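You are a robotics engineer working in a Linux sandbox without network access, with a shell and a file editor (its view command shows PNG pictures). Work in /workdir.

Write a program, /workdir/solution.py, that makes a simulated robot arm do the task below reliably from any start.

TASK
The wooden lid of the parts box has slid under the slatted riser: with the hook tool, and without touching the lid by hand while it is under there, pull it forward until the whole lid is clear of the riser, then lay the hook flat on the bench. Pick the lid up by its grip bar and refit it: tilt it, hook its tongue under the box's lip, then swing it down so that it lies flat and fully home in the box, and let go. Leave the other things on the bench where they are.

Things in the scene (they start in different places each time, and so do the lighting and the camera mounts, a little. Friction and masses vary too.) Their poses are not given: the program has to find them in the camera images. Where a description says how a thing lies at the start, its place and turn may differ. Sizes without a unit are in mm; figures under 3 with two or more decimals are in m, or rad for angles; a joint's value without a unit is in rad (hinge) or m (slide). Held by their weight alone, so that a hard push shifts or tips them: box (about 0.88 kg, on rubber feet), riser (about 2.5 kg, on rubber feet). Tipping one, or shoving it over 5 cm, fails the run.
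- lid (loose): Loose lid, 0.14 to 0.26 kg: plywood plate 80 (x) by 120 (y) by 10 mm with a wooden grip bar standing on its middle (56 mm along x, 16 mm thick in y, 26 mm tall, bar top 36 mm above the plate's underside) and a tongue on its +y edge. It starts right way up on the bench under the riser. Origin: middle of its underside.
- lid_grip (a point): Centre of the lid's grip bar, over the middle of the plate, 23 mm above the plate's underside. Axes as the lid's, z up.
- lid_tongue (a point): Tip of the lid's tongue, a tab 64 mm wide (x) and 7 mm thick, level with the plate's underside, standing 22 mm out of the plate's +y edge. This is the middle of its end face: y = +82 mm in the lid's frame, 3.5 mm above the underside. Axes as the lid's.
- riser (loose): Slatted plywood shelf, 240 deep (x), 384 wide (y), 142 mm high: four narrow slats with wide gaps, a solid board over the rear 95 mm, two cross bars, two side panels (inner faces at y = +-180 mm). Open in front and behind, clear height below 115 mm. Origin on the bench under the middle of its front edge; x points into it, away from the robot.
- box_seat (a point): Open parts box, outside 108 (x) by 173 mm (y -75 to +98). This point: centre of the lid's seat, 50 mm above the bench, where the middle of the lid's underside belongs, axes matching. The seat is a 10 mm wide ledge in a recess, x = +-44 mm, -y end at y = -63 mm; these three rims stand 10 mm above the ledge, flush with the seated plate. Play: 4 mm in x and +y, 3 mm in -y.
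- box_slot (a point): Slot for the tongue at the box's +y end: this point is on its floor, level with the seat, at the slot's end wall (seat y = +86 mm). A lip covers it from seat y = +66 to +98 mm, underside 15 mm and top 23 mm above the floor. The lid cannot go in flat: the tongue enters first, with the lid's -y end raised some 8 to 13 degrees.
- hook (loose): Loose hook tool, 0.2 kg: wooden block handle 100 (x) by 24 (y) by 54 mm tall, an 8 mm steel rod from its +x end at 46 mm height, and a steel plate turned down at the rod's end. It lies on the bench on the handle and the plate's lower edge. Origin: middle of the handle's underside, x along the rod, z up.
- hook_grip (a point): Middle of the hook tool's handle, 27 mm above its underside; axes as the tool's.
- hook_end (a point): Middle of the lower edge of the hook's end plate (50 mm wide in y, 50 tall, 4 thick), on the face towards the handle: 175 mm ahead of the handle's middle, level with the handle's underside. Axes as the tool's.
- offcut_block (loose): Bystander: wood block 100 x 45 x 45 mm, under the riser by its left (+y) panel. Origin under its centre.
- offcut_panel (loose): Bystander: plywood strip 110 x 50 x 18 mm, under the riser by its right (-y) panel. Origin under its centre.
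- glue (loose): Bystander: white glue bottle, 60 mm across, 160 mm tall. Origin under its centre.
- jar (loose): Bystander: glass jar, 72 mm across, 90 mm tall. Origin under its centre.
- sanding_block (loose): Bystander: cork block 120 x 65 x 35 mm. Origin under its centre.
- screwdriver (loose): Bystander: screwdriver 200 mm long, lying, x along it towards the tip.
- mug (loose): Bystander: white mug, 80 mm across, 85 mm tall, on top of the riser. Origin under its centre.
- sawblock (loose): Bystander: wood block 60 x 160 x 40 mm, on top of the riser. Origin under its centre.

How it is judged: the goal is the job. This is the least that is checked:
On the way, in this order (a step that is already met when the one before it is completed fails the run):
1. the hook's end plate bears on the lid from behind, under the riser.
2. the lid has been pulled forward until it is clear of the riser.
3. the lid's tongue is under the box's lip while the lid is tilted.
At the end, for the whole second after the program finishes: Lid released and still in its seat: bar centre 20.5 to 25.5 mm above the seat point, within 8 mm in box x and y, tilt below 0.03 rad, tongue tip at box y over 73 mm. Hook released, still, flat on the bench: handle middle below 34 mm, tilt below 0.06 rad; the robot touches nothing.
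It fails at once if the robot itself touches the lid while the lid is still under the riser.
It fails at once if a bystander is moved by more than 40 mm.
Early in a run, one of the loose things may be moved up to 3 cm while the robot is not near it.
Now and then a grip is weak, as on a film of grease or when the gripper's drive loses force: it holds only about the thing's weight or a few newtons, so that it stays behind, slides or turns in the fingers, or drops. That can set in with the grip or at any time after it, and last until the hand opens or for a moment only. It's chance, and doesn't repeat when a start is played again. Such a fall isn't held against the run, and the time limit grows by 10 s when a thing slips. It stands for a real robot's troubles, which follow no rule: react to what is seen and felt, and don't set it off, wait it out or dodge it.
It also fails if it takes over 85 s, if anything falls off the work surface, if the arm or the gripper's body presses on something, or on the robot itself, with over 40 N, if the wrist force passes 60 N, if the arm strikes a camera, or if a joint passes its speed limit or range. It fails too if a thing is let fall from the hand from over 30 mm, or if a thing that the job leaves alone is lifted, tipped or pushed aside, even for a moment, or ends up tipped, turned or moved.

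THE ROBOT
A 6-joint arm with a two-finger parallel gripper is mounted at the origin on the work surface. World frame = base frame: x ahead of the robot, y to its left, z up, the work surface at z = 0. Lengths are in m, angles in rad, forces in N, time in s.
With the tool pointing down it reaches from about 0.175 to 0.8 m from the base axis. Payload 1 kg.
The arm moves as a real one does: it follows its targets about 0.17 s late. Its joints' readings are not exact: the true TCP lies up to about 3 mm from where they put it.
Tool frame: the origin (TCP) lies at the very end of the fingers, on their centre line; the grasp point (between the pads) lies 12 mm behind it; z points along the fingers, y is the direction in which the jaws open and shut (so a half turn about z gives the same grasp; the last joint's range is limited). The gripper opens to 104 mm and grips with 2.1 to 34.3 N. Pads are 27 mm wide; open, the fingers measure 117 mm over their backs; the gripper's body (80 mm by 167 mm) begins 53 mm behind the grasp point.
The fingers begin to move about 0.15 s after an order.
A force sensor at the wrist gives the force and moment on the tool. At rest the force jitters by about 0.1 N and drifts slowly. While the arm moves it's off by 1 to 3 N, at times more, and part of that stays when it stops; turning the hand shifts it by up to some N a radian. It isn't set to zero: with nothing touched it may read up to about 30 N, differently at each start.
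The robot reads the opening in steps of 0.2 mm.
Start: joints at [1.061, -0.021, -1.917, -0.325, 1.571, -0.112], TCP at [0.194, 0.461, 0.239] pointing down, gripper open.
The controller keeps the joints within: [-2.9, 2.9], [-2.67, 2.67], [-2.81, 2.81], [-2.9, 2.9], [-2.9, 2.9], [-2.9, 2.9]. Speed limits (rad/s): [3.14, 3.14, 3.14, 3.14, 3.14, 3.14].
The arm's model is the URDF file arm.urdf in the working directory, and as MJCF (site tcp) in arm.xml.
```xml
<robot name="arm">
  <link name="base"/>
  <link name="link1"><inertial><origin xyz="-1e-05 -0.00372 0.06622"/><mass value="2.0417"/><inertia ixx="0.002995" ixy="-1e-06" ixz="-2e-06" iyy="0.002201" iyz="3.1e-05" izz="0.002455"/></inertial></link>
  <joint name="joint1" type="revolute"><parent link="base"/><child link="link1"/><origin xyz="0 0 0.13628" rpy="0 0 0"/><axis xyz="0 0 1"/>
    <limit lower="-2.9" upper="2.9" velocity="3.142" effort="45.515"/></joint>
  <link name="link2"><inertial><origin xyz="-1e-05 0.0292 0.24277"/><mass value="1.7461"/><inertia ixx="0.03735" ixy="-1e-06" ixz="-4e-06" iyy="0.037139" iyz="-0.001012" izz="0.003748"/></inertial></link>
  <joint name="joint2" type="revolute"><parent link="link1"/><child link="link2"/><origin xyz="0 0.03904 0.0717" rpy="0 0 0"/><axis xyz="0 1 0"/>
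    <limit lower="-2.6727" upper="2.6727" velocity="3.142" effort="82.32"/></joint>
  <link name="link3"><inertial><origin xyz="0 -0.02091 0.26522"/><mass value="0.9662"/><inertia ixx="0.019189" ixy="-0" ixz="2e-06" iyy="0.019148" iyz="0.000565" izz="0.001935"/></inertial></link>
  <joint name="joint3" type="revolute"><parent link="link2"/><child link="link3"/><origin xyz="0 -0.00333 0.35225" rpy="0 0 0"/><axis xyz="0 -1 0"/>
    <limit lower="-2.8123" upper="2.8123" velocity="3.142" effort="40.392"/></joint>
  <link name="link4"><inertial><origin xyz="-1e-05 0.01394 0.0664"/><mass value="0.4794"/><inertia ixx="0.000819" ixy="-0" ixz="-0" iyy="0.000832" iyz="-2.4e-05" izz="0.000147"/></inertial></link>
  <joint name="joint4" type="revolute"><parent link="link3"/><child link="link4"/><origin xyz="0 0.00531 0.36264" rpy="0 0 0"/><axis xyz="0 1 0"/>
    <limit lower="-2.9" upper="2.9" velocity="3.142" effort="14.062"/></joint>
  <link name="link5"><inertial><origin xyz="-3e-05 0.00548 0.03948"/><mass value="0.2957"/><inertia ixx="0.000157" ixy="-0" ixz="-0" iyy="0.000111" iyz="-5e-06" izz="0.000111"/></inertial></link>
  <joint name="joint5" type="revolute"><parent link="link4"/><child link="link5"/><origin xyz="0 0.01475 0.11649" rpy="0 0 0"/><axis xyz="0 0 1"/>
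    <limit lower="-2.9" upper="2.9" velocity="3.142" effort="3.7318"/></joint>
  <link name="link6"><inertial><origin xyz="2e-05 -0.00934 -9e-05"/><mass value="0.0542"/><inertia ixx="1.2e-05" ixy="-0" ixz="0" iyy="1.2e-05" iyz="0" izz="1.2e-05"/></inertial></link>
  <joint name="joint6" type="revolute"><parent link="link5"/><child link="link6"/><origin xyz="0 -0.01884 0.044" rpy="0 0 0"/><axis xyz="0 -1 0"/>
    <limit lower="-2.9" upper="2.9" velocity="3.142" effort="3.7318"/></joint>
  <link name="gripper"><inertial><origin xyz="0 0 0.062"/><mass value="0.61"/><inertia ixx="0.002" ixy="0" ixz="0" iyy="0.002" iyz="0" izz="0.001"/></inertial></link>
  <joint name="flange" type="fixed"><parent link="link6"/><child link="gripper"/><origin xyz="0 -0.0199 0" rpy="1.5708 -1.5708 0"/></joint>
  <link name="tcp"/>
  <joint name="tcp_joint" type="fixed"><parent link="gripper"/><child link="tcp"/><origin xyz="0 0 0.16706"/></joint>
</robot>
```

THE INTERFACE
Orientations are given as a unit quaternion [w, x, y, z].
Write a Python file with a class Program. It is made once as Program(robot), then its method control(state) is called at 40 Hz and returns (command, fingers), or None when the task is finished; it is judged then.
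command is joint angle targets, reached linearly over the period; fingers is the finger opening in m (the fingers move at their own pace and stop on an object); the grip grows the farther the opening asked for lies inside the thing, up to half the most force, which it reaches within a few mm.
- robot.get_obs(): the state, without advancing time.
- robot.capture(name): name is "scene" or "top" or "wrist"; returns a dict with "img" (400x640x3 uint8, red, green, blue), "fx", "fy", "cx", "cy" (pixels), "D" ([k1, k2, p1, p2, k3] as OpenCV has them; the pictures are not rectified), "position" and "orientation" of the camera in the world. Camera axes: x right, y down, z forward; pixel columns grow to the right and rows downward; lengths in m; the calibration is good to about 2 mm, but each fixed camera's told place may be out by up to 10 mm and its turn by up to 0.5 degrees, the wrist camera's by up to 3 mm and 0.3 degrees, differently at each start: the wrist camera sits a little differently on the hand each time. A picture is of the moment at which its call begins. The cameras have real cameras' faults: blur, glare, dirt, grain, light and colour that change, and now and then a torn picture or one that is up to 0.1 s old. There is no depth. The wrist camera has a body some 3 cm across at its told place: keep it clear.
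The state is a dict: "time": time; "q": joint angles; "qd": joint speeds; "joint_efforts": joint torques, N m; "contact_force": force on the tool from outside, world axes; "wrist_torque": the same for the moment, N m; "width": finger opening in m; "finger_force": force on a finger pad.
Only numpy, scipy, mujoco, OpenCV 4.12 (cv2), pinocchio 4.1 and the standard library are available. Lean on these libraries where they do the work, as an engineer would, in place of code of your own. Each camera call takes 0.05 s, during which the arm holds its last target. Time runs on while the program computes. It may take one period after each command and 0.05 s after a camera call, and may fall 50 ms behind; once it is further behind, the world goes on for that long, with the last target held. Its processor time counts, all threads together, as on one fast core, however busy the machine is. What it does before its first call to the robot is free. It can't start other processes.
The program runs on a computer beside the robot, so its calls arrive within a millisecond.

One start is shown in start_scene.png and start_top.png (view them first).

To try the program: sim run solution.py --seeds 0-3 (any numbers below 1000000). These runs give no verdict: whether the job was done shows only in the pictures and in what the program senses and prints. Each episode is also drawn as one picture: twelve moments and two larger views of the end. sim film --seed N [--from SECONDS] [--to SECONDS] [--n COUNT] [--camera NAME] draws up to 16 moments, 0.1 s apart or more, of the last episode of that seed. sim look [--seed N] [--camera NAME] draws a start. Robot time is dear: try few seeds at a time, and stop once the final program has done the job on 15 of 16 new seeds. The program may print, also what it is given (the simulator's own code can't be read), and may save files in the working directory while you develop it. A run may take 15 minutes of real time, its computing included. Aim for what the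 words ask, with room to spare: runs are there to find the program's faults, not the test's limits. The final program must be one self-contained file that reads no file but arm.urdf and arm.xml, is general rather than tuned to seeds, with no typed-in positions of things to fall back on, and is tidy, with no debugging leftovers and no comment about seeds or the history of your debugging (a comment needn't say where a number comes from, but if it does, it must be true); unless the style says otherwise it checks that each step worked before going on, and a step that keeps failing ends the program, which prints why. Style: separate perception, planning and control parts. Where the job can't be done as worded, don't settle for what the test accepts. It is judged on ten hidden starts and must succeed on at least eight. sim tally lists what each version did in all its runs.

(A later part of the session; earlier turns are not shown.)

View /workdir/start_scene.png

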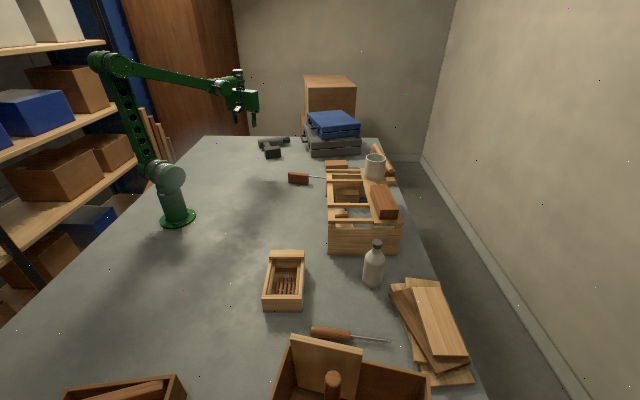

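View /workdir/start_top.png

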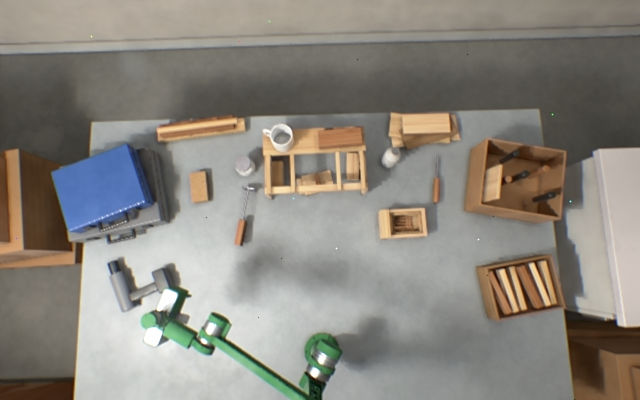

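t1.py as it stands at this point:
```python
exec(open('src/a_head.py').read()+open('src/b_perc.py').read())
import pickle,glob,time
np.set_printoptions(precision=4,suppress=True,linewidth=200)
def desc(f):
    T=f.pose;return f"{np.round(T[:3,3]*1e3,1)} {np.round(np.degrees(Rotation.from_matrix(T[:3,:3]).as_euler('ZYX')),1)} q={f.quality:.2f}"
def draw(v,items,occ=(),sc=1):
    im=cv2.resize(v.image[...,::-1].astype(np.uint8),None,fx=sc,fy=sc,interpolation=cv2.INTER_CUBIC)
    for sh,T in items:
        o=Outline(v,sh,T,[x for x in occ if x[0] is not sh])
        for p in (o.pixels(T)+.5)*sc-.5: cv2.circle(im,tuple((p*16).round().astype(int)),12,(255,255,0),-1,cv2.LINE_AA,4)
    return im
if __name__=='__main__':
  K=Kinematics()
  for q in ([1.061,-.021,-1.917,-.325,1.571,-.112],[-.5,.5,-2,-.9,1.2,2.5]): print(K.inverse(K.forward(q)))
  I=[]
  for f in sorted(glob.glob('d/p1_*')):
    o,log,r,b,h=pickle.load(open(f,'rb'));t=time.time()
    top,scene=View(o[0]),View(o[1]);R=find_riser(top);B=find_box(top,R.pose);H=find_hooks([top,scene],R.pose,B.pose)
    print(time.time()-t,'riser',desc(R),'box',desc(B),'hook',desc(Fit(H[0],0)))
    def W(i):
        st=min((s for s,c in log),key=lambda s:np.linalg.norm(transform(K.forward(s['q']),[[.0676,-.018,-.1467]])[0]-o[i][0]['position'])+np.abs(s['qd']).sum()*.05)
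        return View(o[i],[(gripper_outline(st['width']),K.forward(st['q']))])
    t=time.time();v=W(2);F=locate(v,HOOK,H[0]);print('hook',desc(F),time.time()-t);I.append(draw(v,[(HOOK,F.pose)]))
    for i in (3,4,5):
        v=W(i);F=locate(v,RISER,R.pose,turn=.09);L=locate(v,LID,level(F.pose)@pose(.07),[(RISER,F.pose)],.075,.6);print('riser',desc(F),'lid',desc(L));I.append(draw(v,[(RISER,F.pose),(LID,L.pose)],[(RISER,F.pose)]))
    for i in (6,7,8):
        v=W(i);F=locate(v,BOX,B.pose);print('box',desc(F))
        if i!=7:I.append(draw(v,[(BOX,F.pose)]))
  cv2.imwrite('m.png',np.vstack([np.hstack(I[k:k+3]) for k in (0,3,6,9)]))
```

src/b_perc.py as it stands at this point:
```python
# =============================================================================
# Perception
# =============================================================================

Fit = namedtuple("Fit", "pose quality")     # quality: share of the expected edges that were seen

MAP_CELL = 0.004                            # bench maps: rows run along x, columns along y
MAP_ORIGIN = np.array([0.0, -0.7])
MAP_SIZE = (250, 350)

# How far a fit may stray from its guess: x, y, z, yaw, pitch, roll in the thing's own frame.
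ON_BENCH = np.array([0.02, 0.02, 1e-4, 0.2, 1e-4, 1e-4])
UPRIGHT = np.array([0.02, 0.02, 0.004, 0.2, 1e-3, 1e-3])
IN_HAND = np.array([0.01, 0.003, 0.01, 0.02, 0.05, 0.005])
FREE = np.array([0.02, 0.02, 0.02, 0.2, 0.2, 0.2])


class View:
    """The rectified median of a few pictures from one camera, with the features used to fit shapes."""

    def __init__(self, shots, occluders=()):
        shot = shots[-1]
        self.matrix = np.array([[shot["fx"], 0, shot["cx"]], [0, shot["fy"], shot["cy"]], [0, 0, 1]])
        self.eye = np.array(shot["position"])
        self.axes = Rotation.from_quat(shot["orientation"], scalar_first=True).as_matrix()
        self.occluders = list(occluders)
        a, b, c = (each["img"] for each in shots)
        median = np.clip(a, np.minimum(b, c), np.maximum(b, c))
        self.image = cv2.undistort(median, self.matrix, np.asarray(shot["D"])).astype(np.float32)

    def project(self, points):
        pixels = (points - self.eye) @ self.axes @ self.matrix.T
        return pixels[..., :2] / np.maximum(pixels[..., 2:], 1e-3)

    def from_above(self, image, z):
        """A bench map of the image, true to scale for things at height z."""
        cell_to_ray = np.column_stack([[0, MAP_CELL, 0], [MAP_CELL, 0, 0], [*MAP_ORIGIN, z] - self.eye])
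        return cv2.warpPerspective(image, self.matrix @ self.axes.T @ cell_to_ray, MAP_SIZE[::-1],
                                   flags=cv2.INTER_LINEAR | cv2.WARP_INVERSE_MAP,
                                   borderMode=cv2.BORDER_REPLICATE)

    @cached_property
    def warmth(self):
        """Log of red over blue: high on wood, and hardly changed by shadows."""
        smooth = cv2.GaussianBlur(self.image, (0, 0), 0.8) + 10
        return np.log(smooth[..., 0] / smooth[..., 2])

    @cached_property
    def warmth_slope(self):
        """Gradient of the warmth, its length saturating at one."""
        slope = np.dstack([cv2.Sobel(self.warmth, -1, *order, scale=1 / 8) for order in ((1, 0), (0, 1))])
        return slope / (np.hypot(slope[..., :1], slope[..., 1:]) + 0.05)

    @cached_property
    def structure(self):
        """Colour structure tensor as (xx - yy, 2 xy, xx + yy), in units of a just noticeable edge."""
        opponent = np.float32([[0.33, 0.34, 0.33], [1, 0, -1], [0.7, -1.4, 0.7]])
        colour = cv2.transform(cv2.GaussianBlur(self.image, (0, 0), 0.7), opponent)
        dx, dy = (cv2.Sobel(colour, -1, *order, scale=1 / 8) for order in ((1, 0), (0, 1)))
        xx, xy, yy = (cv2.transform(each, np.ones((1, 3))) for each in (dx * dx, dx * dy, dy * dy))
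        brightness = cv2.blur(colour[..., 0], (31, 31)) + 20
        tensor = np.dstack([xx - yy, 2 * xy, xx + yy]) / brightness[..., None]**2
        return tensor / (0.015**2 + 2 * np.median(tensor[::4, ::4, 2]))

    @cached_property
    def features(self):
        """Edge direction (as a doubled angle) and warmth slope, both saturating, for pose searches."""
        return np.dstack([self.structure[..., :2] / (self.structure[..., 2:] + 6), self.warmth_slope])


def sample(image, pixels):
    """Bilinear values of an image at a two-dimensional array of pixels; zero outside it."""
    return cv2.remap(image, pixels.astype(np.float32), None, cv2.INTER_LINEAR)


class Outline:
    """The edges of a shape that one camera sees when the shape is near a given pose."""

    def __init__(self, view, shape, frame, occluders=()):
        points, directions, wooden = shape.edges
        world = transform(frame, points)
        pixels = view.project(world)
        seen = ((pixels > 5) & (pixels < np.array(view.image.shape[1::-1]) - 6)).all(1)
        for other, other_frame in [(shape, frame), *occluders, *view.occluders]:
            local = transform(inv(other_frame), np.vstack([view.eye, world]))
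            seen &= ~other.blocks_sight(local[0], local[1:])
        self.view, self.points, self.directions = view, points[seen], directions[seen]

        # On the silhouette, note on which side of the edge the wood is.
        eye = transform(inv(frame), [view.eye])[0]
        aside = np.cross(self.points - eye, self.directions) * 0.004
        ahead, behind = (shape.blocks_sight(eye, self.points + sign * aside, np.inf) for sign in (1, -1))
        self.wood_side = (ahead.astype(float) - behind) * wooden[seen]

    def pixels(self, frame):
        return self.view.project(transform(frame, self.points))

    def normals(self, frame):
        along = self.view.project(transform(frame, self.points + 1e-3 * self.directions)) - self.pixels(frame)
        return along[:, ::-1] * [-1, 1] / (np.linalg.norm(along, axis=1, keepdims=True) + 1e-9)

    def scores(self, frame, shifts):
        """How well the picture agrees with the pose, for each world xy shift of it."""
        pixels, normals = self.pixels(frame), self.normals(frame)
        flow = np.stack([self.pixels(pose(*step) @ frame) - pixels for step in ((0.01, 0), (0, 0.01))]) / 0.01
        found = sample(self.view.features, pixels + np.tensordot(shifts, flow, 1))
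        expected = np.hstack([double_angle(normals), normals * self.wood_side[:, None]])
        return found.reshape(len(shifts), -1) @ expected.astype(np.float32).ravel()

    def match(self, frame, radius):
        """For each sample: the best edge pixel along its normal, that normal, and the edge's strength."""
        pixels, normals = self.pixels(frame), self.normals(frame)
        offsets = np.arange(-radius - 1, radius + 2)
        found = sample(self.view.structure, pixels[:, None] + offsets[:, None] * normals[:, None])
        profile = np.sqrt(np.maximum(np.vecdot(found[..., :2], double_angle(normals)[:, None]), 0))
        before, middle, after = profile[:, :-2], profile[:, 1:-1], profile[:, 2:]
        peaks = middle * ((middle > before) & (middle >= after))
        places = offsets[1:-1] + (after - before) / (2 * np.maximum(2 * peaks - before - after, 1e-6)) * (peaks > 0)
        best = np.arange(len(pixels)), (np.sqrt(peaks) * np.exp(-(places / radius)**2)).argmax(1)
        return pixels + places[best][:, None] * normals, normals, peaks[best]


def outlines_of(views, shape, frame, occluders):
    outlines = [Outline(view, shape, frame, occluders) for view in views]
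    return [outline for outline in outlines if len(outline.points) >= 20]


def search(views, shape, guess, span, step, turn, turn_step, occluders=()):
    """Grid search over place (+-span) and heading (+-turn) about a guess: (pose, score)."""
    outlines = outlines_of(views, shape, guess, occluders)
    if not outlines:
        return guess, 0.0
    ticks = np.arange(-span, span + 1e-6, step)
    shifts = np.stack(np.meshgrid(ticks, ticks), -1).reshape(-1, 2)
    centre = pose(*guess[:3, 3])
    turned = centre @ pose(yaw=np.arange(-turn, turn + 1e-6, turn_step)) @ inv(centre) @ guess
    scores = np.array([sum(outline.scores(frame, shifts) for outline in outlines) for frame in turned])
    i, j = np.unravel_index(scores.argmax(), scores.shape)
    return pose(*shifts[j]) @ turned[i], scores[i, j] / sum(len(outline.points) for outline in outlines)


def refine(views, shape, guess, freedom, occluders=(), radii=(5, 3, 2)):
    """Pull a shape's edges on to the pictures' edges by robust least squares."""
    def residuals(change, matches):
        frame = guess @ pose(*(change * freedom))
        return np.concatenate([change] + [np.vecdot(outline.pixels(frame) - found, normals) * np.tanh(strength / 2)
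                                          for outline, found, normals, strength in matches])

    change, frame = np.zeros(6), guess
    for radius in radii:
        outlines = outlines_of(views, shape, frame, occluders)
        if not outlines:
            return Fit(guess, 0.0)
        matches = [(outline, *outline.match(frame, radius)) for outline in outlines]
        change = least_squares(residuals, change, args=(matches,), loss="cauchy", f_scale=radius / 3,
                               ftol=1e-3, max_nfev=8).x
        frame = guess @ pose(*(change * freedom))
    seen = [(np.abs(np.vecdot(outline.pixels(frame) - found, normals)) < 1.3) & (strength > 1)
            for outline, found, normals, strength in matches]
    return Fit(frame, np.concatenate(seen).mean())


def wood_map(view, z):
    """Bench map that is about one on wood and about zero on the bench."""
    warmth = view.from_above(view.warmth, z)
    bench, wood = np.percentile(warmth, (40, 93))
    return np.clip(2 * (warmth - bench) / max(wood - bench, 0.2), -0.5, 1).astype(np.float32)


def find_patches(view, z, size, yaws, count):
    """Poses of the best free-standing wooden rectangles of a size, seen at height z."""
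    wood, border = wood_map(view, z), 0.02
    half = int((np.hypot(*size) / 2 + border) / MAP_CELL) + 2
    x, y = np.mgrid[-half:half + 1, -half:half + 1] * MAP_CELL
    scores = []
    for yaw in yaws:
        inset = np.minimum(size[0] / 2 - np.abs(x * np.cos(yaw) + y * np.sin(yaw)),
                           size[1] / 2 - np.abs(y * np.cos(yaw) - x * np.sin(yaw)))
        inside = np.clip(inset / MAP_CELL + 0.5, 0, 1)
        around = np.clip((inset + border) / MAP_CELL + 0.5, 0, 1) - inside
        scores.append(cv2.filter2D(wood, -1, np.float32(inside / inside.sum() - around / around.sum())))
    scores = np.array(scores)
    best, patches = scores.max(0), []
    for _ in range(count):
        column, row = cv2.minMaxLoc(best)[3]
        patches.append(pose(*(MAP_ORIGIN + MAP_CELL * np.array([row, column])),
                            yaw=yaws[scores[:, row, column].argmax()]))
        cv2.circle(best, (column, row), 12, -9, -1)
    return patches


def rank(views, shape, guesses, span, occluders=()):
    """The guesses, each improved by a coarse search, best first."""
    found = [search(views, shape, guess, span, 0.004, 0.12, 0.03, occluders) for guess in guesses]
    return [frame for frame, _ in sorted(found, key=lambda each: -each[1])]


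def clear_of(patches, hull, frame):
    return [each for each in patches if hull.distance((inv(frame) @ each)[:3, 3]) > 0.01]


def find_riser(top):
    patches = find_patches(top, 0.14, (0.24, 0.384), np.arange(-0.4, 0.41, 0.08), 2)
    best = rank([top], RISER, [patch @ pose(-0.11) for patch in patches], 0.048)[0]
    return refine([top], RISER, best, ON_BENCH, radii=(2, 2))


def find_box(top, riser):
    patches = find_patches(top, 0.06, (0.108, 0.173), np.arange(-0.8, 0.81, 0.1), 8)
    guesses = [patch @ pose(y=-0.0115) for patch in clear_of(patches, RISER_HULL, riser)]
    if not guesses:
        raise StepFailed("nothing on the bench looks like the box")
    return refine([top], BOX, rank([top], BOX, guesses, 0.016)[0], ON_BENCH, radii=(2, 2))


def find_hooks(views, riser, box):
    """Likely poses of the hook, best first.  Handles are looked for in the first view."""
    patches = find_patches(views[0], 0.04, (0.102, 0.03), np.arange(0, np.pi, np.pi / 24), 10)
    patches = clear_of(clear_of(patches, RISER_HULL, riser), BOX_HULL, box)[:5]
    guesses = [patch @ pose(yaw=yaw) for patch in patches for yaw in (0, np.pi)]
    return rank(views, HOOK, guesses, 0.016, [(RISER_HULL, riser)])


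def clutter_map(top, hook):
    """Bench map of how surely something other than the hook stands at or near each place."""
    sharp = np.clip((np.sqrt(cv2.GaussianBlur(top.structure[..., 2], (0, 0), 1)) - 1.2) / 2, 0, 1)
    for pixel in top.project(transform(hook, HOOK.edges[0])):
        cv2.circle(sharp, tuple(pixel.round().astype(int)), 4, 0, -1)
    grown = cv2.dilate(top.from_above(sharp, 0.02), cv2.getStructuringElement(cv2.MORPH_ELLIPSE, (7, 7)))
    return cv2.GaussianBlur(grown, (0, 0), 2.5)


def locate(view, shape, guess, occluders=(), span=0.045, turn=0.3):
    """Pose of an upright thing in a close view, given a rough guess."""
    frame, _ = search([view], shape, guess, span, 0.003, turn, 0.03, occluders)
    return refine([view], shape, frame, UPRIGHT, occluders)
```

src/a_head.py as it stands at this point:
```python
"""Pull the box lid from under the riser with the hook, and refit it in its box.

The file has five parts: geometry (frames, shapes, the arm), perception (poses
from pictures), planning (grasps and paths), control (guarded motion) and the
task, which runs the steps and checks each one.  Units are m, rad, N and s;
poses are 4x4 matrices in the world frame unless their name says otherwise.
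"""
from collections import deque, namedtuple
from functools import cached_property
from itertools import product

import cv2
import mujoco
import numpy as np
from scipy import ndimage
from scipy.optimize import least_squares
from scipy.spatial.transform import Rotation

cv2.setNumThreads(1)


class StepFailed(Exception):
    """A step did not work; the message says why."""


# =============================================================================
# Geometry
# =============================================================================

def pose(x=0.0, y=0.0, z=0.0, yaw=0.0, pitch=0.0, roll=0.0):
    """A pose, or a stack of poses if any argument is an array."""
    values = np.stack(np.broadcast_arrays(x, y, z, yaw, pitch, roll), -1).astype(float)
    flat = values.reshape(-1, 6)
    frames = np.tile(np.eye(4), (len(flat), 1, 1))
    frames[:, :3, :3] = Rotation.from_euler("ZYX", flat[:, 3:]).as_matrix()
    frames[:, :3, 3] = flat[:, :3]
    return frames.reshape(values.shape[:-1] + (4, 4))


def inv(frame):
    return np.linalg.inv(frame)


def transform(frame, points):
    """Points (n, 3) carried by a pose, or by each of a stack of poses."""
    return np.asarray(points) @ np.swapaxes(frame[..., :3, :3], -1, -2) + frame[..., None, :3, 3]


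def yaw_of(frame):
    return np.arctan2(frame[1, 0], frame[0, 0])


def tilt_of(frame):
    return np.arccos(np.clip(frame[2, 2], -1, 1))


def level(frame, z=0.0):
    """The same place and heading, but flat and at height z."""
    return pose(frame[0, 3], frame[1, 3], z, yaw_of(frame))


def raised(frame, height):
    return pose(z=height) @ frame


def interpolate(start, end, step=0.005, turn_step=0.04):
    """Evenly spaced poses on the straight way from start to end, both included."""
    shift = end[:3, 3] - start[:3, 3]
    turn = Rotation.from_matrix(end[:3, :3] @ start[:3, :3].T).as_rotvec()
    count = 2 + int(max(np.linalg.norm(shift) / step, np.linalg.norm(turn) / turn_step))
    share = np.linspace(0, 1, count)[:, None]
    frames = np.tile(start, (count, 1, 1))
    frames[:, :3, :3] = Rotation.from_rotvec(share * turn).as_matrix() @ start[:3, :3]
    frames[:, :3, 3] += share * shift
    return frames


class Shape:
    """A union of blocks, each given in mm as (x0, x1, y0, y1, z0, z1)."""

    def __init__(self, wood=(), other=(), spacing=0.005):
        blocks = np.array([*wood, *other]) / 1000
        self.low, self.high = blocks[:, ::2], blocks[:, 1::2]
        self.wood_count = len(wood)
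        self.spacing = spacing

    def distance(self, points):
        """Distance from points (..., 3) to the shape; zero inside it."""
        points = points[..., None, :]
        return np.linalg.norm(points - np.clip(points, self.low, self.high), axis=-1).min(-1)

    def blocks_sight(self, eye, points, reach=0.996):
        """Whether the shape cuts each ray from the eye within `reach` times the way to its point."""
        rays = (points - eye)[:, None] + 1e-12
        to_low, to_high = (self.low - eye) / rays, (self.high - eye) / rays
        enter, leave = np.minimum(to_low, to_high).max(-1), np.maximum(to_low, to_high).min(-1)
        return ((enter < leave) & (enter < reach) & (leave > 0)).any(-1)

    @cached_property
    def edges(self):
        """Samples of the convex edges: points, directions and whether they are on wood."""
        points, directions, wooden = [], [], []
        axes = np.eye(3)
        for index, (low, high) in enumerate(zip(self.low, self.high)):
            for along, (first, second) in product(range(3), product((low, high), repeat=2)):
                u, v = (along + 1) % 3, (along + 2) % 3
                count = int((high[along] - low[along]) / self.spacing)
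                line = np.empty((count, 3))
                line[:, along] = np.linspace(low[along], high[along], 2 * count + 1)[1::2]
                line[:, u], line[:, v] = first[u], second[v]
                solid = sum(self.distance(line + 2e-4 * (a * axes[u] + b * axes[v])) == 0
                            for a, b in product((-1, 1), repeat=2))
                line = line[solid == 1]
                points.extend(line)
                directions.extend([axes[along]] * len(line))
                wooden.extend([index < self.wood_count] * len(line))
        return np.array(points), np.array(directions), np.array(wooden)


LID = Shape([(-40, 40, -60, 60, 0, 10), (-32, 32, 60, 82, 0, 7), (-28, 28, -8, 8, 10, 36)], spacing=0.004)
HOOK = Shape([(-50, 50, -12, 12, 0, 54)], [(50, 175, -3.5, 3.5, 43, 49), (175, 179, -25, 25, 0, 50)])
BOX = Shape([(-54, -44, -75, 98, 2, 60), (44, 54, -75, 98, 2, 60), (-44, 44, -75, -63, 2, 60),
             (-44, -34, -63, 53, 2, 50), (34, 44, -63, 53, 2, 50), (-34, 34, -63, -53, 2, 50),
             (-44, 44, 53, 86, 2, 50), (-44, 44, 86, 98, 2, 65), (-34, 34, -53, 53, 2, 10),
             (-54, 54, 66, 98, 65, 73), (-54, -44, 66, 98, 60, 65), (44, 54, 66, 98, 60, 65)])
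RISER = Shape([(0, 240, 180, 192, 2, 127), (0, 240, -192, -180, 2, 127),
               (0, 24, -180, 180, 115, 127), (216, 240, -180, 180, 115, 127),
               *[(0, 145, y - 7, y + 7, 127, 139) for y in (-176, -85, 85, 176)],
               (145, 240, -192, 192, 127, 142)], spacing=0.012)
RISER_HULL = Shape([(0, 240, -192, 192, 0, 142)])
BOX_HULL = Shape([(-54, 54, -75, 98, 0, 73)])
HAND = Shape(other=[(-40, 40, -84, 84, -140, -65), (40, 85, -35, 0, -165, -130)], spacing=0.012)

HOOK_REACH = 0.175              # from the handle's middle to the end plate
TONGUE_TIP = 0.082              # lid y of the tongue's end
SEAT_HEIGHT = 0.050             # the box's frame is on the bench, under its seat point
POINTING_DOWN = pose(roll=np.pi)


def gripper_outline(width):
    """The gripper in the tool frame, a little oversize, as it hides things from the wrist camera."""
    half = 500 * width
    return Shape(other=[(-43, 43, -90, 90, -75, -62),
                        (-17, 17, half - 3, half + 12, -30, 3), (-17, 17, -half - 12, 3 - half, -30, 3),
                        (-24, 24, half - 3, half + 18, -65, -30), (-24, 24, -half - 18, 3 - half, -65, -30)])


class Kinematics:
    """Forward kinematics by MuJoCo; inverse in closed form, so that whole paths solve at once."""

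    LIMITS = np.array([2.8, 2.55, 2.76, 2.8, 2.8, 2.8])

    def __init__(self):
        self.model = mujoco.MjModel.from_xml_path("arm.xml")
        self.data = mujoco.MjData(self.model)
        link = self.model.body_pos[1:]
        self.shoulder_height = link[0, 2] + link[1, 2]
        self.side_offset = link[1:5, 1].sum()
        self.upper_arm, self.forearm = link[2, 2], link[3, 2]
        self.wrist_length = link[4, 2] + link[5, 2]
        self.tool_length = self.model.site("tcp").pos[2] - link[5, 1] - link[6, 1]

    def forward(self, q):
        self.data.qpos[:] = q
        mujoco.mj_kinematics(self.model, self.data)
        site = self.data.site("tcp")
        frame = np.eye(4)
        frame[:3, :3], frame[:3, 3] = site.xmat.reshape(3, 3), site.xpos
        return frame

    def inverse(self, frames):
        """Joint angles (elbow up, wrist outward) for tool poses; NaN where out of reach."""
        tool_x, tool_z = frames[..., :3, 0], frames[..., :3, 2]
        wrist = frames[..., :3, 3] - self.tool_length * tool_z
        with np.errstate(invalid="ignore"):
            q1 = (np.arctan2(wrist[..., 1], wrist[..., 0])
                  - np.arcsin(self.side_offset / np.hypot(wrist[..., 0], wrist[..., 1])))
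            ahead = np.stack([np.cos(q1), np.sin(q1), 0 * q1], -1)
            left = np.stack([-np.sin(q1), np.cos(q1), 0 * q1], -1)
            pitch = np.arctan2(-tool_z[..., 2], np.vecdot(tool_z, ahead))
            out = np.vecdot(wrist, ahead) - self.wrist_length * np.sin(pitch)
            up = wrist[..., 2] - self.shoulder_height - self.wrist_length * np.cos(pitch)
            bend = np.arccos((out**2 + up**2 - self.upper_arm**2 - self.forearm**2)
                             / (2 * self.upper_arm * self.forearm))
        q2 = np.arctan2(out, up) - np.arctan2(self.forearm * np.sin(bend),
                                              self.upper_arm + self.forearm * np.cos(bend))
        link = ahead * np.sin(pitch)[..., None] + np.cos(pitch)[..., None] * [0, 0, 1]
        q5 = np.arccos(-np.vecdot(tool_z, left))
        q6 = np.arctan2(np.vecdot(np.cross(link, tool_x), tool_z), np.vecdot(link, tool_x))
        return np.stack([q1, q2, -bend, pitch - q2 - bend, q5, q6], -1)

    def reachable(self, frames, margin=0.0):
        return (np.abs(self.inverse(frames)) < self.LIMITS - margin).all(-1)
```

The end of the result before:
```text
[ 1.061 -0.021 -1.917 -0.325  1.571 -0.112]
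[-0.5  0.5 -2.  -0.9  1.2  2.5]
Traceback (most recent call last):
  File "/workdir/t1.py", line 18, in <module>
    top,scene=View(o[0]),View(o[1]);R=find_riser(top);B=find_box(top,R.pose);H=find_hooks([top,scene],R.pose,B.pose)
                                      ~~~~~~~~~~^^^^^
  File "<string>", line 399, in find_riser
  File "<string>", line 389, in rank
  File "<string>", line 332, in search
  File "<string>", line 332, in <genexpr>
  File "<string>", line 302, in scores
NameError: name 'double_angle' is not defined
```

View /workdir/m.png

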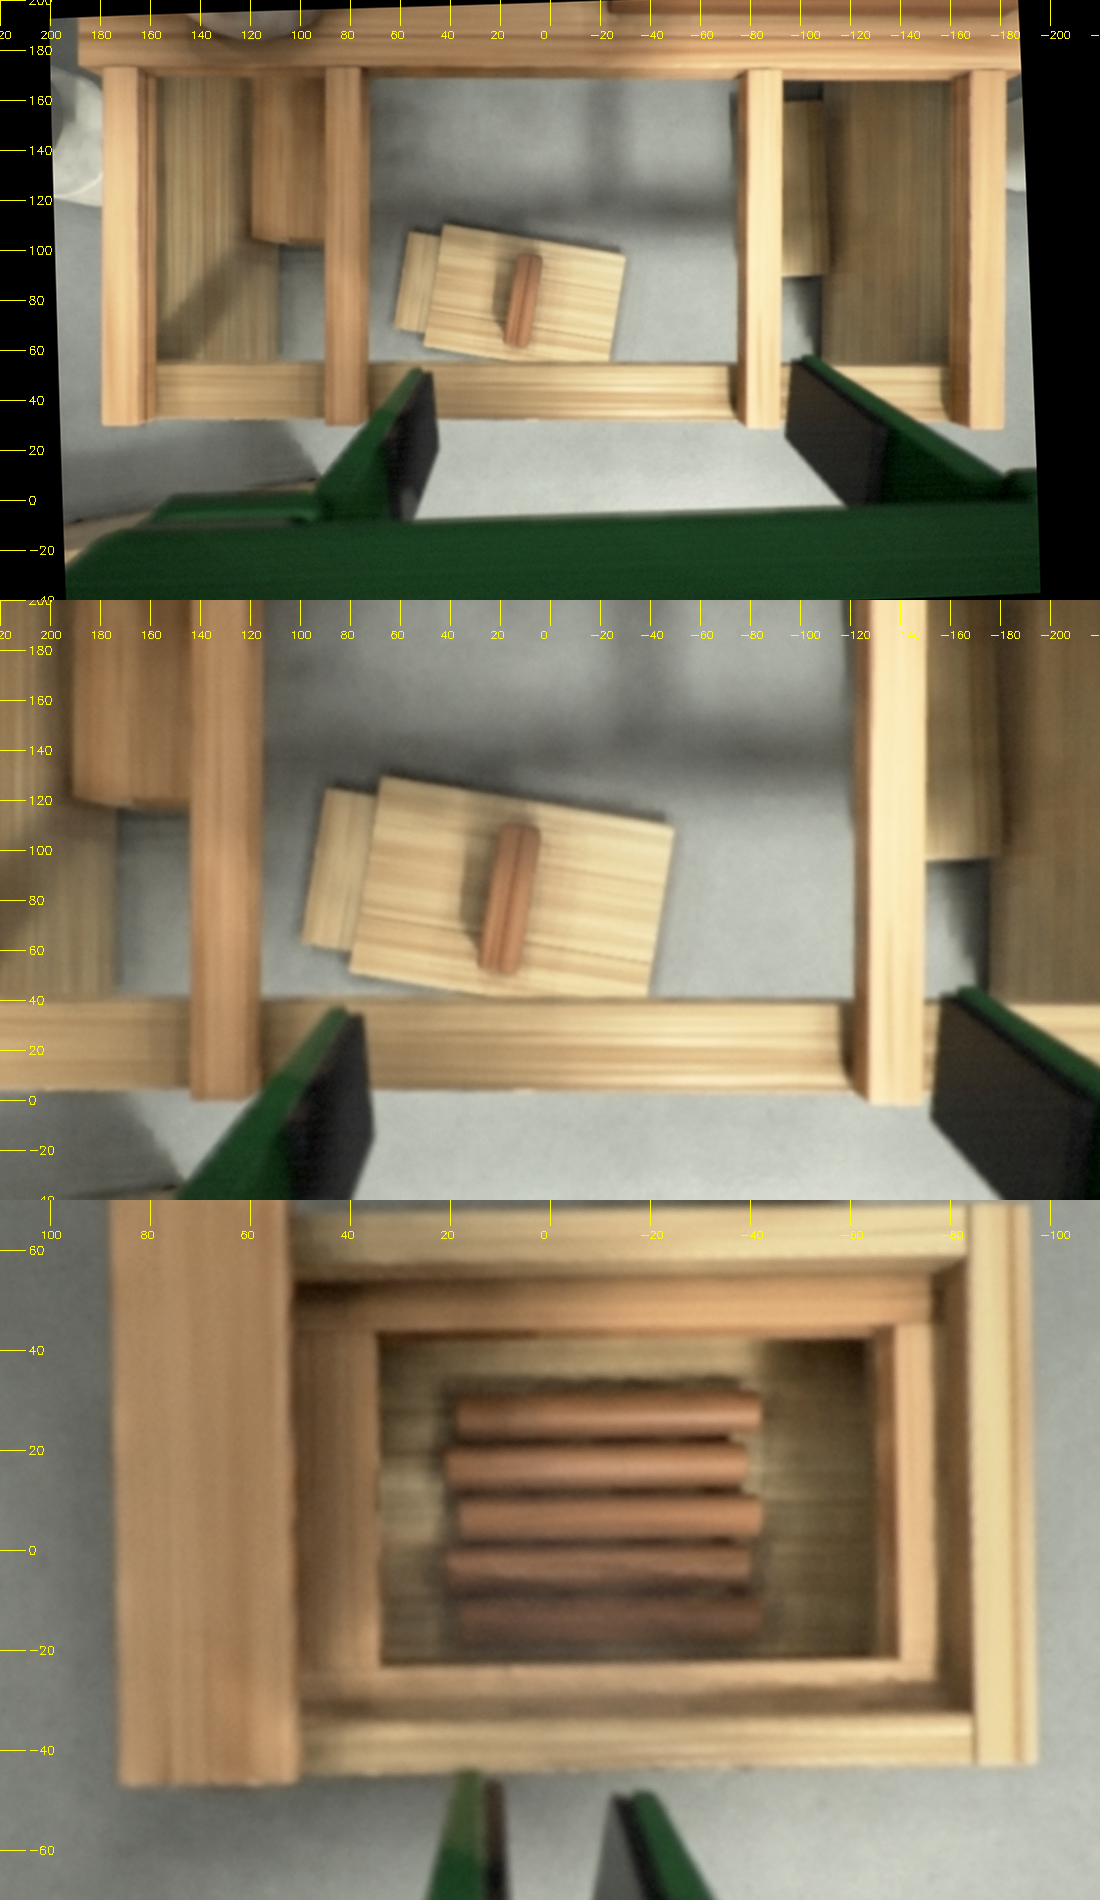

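```bash
cd /workdir; python - <<'E'
s=open('src/b_perc.py').read()
s=s.replace('''class Outline:''','''def double_angle(normals):
    x, y = normals.T
    return np.column_stack([x * x - y * y, 2 * x * y])


class Outline:''')
open('src/b_perc.py','w').write(s)
E
cat > t0.py <<'E'
from t1 import *
o=pickle.load(open('d/p1_604.pkl','rb'))[0];v=View(o[4]);T=pose(.55,-.08);O=Outline(v,LID,T)
c=v.project(T[:3,3]);print('polarity',np.mean(np.sign(np.vecdot(c-O.pixels(T),O.normals(T)))*O.wood_side))
E
python t0.py; python t1.py
```

```text
polarity 0.6790123456790124
[ 1.061 -0.021 -1.917 -0.325  1.571 -0.112]
[-0.5  0.5 -2.  -0.9  1.2  2.5]
0.8663661479949951 riser [490.2 -83.4   0. ] [ 0.1 -0.  -0. ] q=0.84 box [ 372.2 -386.9    0. ] [-5.9  0.  -0. ] q=0.79 hook [364. 268.   0.] [7.5 0.  0. ] q=0.00
hook [363.2 275.6 -21.8] [ 6.  0. -0.] q=0.88 0.11695289611816406
riser [494.6 -74.3   3.1] [-0.4  0.   0.3] q=0.82 lid [548.7 -96.5  -1. ] [11.7 -0.  -0. ] q=0.87
riser [495.9 -76.2  -0.7] [-0.4 -0.  -0.2] q=0.54 lid [548.3 -95.7  -0. ] [11.8 -0.   0. ] q=0.90
riser [493.9 -74.    3.4] [-0.3 -0.   0.4] q=0.78 lid [548.4 -95.9  -1.4] [12.2 -0.   0. ] q=0.65
box [ 375.9 -374.5    0.7] [-6.3  0.  -0. ] q=0.84
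box [ 375.8 -374.6    0.6] [-6.4 -0.  -0. ] q=0.91
box [ 375.9 -375.     0.6] [-6.3 -0.  -0. ] q=0.82
0.8408551216125488 riser [ 500.6 -723.7    0. ] [-9.8 -0.   0. ] q=0.32 box [411.2 238.4   0. ] [ 8.9 -0.   0. ] q=0.75 hook [ 432. -456.    0.] [20.8  0.   0. ] q=0.00
hook [ 441.3 -478.4   -9.8] [20. -0. -0.] q=0.74 0.12914037704467773
riser [ 500.6 -723.7    0. ] [-9.8 -0.   0. ] q=0.00 lid [ 569.6 -735.6    0. ] [-9.8  0.   0. ] q=0.00
riser [ 500.6 -723.7    0. ] [-9.8 -0.   0. ] q=0.00 lid [ 569.6 -735.6    0. ] [-9.8  0.   0. ] q=0.00
riser [ 500.6 -723.7    0. ] [-9.8 -0.   0. ] q=0.00 lid [ 569.6 -735.6    0. ] [-9.8  0.   0. ] q=0.00
box [425.3 237.   -2. ] [ 8.  0. -0.] q=0.95
box [425.1 231.1   1.8] [8. 0. 0.] q=0.73
box [425.2 236.3  -1.8] [ 8.  0. -0.] q=0.86
```

View /workdir/m.png

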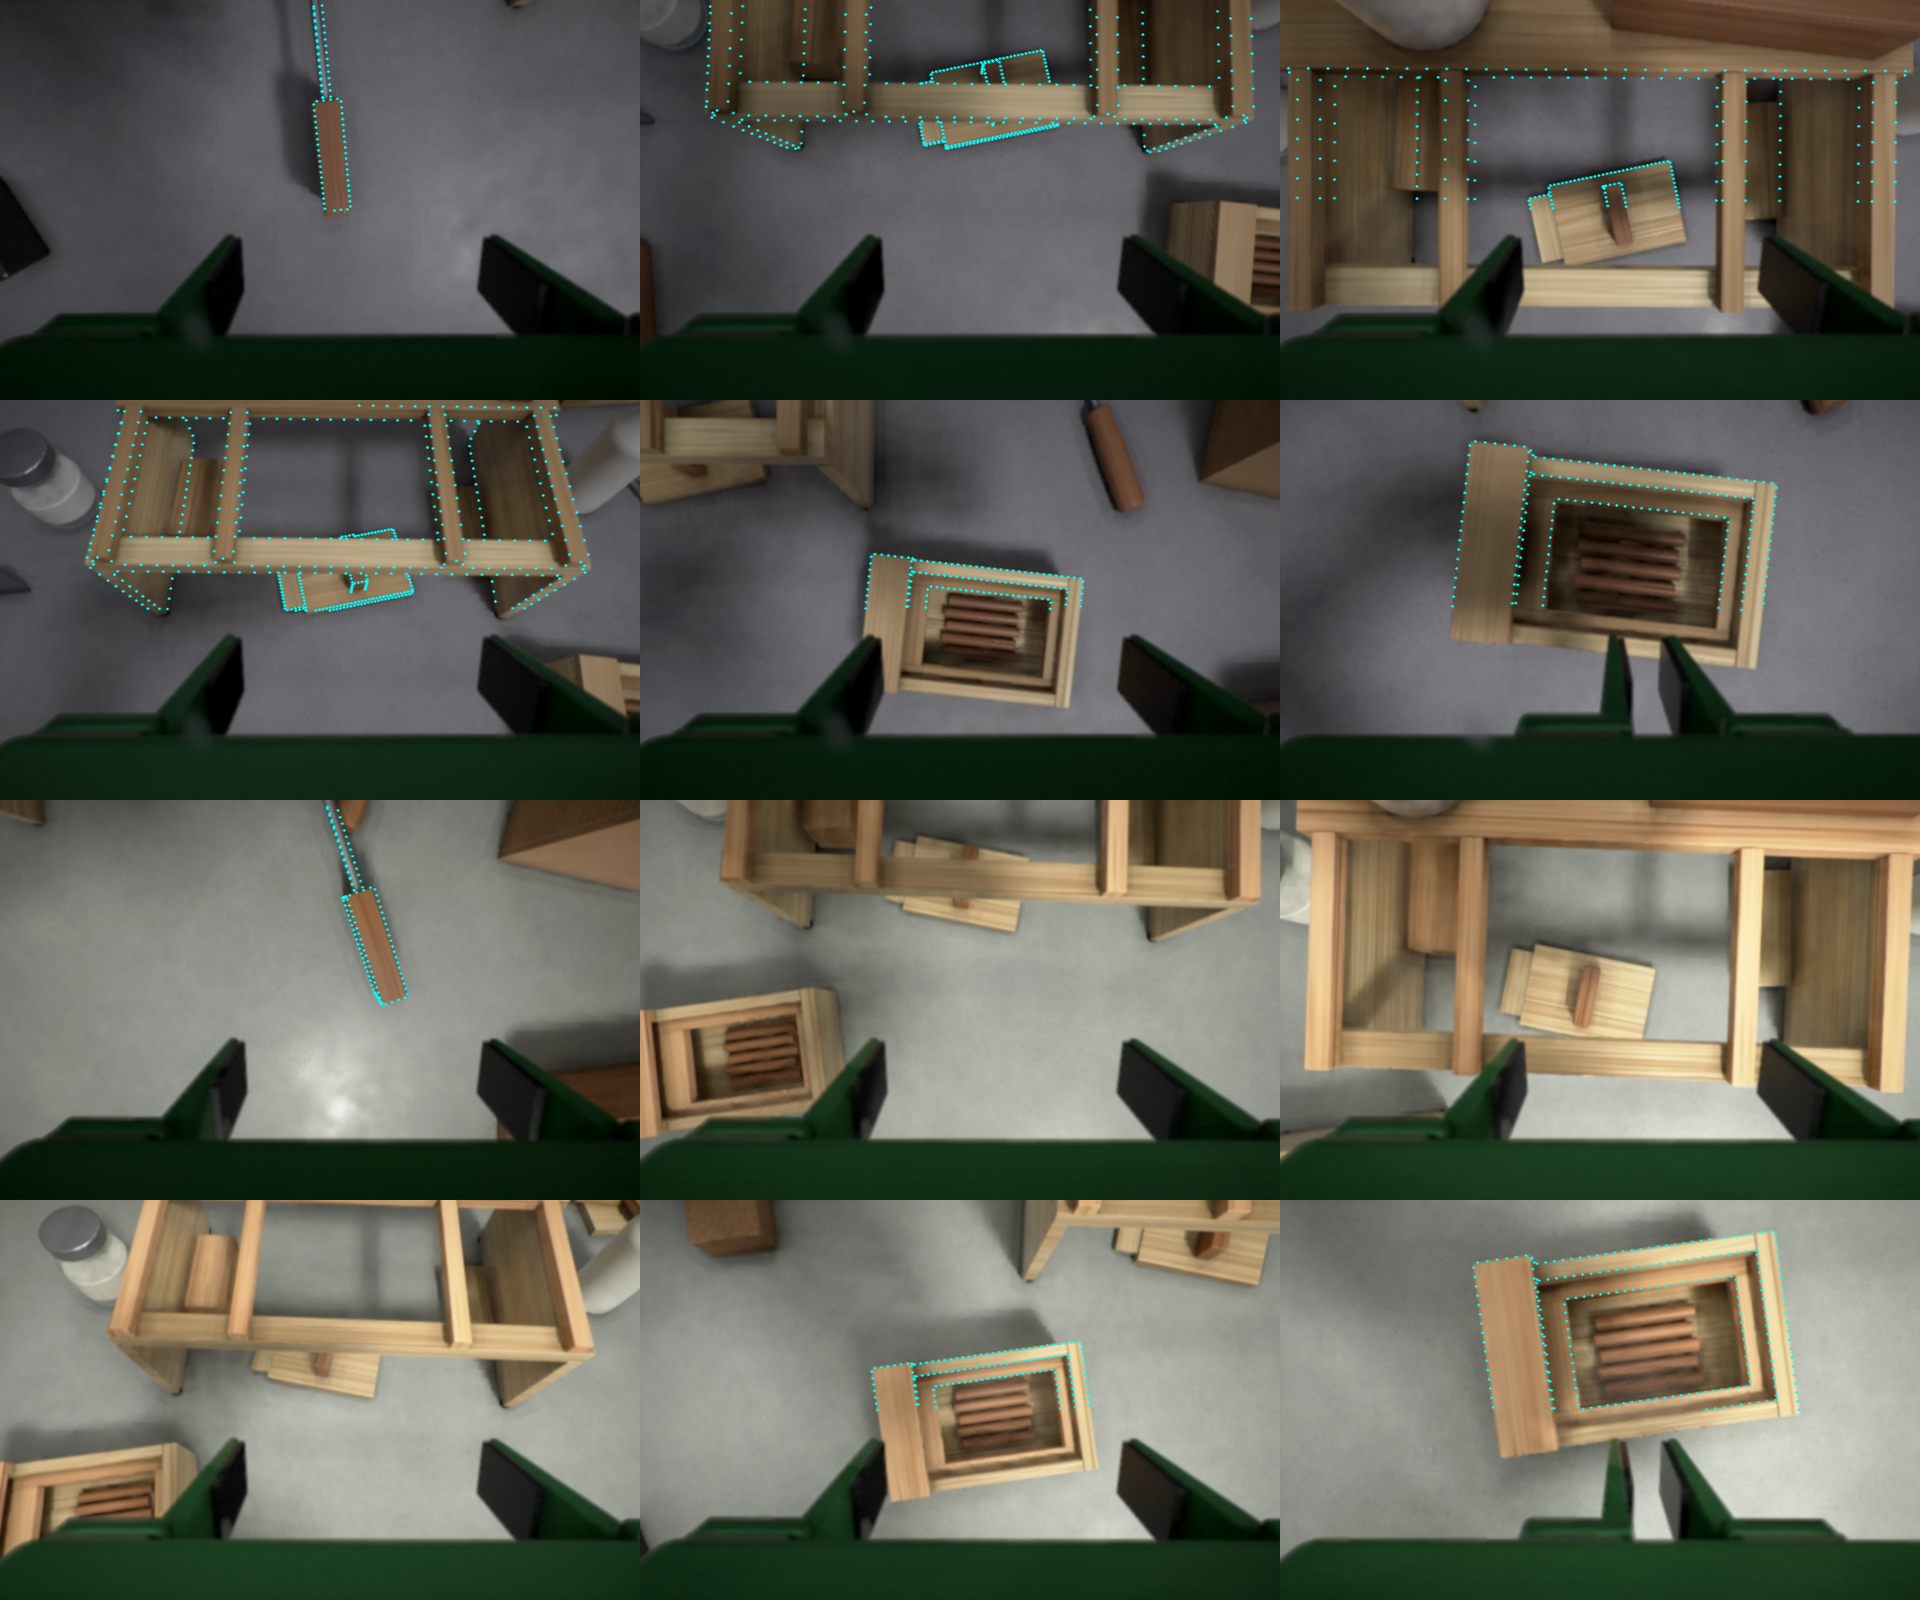

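```bash
cd /workdir; cat > ed.py <<'E'
def sub(f,*pairs):
    f='src/'+f;s=open(f).read()
    for a,b in zip(pairs[::2],pairs[1::2]):
        assert s.count(a)==1,(s.count(a),a)
        s=s.replace(a,b)
    open(f,'w').write(s)
E
python - <<'E'
from ed import sub
sub('a_head.py','''[(-43, 43, -90, 90, -75, -62),
                        (-17, 17, half - 3, half + 12, -30, 3), (-17, 17, -half - 12, 3 - half, -30, 3),
                        (-24, 24, half - 3, half + 18, -65, -30), (-24, 24, -half - 18, 3 - half, -65, -30)])''',
'''[(-40, 15, -90, 90, -110, -60),
                        (-15, 15, half - 2, half + 11, -25, 2), (-15, 15, -half - 11, 2 - half, -25, 2),
                        (-15, 15, half - 2, half + 16, -60, -25), (-15, 15, -half - 16, 2 - half, -60, -25)])''')
sub('b_perc.py','''    def residuals(change, matches):
        frame = guess @ pose(*(change * freedom))
        return np.concatenate([change] + [np.vecdot(outline.pixels(frame) - found, normals) * np.tanh(strength / 2)
                                          for outline, found, normals, strength in matches])
''','''    def residuals(change, matches, scale):
        frame = guess @ pose(*(change * freedom))
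        terms = [change]
        for outline, found, normals, strength in matches:
            miss = np.vecdot(outline.pixels(frame) - found, normals)
            terms.append(0.4 * np.tanh(strength / 2) * miss / np.hypot(1, miss / scale))
        return np.concatenate(terms)
''','''args=(matches,), loss="cauchy", f_scale=radius / 3,
                               ftol=1e-3, max_nfev=8).x''','''args=(matches, 0.7 * radius), ftol=1e-3, max_nfev=8).x''',
'''np.arange(-0.4, 0.41, 0.08), 2)''','''np.arange(-0.4, 0.41, 0.1), 4)''',
'''cv2.circle(best, (column, row), 12, -9, -1)''','''cv2.circle(best, (column, row), int(size[0] / 2 / MAP_CELL), -9, -1)''',
'''np.float32(inside / inside.sum() - around / around.sum())))''','''np.float32(inside / inside.sum() - around / around.sum()),
                                   borderType=cv2.BORDER_CONSTANT))''',
'''def locate(view, shape, guess, occluders=(), span=0.045, turn=0.3):''','''def locate(view, shape, guess, occluders=(), span=0.045, turn=0.3, freedom=UPRIGHT):''',
'''    return refine([view], shape, frame, UPRIGHT, occluders)''','''    frame, _ = search([view], shape, frame, 0.009, 0.001, 0.03, 0.015, occluders)
    return refine([view], shape, frame, freedom, occluders)''',
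'UPRIGHT = np.array([0.02, 0.02, 0.004,','UPRIGHT = np.array([0.02, 0.02, 0.003,')
E
python t1.py; cat > t2.py <<'E'
from t1 import *
V=[]
for f in sorted(glob.glob('d/p1_*')):
    o,log,r,b,h=pickle.load(open(f,'rb'));R=find_riser(View(o[0]));vs=[]
    for i in (3,4,5):
        c=o[i][0];Tc=np.eye(4);Tc[:3,3]=c['position'];Tc[:3,:3]=Rotation.from_quat(c['orientation'],scalar_first=True).as_matrix()
        M=np.eye(4);M[:3,3]=.0676,-.018,-.1467;M[:3,:3]=[[0,-.9676,-.2523],[1,0,0],[0,-.2523,.9676]]
        vs.append(View(o[i],[(gripper_outline(.104),Tc@inv(M))]))
    V.append((vs,locate(vs[1],RISER,R.pose,turn=.09).pose))
def mk(p):
    zb,wb,y1,y2,w,zs,xb=p
    return Shape([(0,240,180,192,2,zb),(0,240,-192,-180,2,zb),(0,wb,-180,180,115,zb),(240-wb,240,-180,180,115,zb),*[(0,xb,y-w,y+w,zb,zs) for y in(-y2,-y1,y1,y2)],(xb,240,-192,192,zb,142)],spacing=.012)
def sc(p):
    S=mk(p);return np.mean([refine([v],S,T,UPRIGHT,radii=(3,2)).quality for vs,T in V for v in vs])
p=np.array([130,24,85,176,7,142,145.]);best=sc(p)
for it in range(2):
  for k in range(7):
    for d in (-4,-2,-1,1,2,4):
        q=p.copy();q[k]+=d;s=sc(q)
        if s>best+.001:p,best=q,s
  print(p,best)
E
python t2.py
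```

```text
[ 1.061 -0.021 -1.917 -0.325  1.571 -0.112]
[-0.5  0.5 -2.  -0.9  1.2  2.5]
1.1585476398468018 riser [490.3 -83.5   0. ] [ 0.2 -0.  -0. ] q=0.83 box [ 372.3 -386.9    0. ] [-5.9  0.  -0. ] q=0.79 hook [364. 268.   0.] [7.5 0.  0. ] q=0.00
hook [363.9 276.9  -0.9] [ 7.2 -0.   0. ] q=0.76 0.21331477165222168
riser [494.6 -74.4   2.9] [-0.5 -0.   0. ] q=0.81 lid [548.5 -96.5  -0.4] [11.7 -0.   0. ] q=0.90
riser [494.3 -73.7   2.9] [-0.3 -0.   0. ] q=0.65 lid [548.4 -95.7  -0.5] [11.8 -0.   0. ] q=0.92
riser [493.9 -74.    3.4] [-0.4 -0.   0. ] q=0.79 lid [549.  -95.9  -0.8] [11.7  0.   0. ] q=0.64
box [ 376.  -374.5    0.4] [-6.3 -0.  -0. ] q=0.86
box [ 375.8 -374.7    0.6] [-6.3  0.   0. ] q=0.89
box [ 376.  -375.     0.4] [-6.3  0.  -0. ] q=0.85
1.1529150009155273 riser [540.4  20.6  -0. ] [-1.6  0.   0. ] q=0.73 box [411.4 238.4   0. ] [8.9 0.  0. ] q=0.75 hook [ 432. -456.    0.] [20.8  0.   0. ] q=0.00
hook [ 441.2 -477.7   -1.4] [20. -0. -0.] q=0.70 0.16399455070495605
riser [553.1  17.1   0.5] [-2.3 -0.   0. ] q=0.83 lid [604.8  31.9  -1.6] [-11.6  -0.   -0. ] q=0.71
riser [552.7  18.1   0.3] [-2.2 -0.   0. ] q=0.72 lid [605.   32.7  -2.3] [-11.7  -0.    0. ] q=0.92
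riser [553.4  17.1   0.5] [-2.3 -0.   0. ] q=0.81 lid [604.4  31.8  -1. ] [-11.6  -0.    0. ] q=0.67
box [425.3 237.1  -1.9] [ 8. -0. -0.] q=0.91
box [424.9 236.8  -2.1] [ 8. -0. -0.] q=0.82
box [425.1 236.3  -1.7] [ 8. -0.  0.] q=0.87
[131.  23.  85. 176.   7. 142. 145.] 0.8314080635303122
[131.  23.  85. 176.   7. 142. 145.] 0.8314080635303122
```

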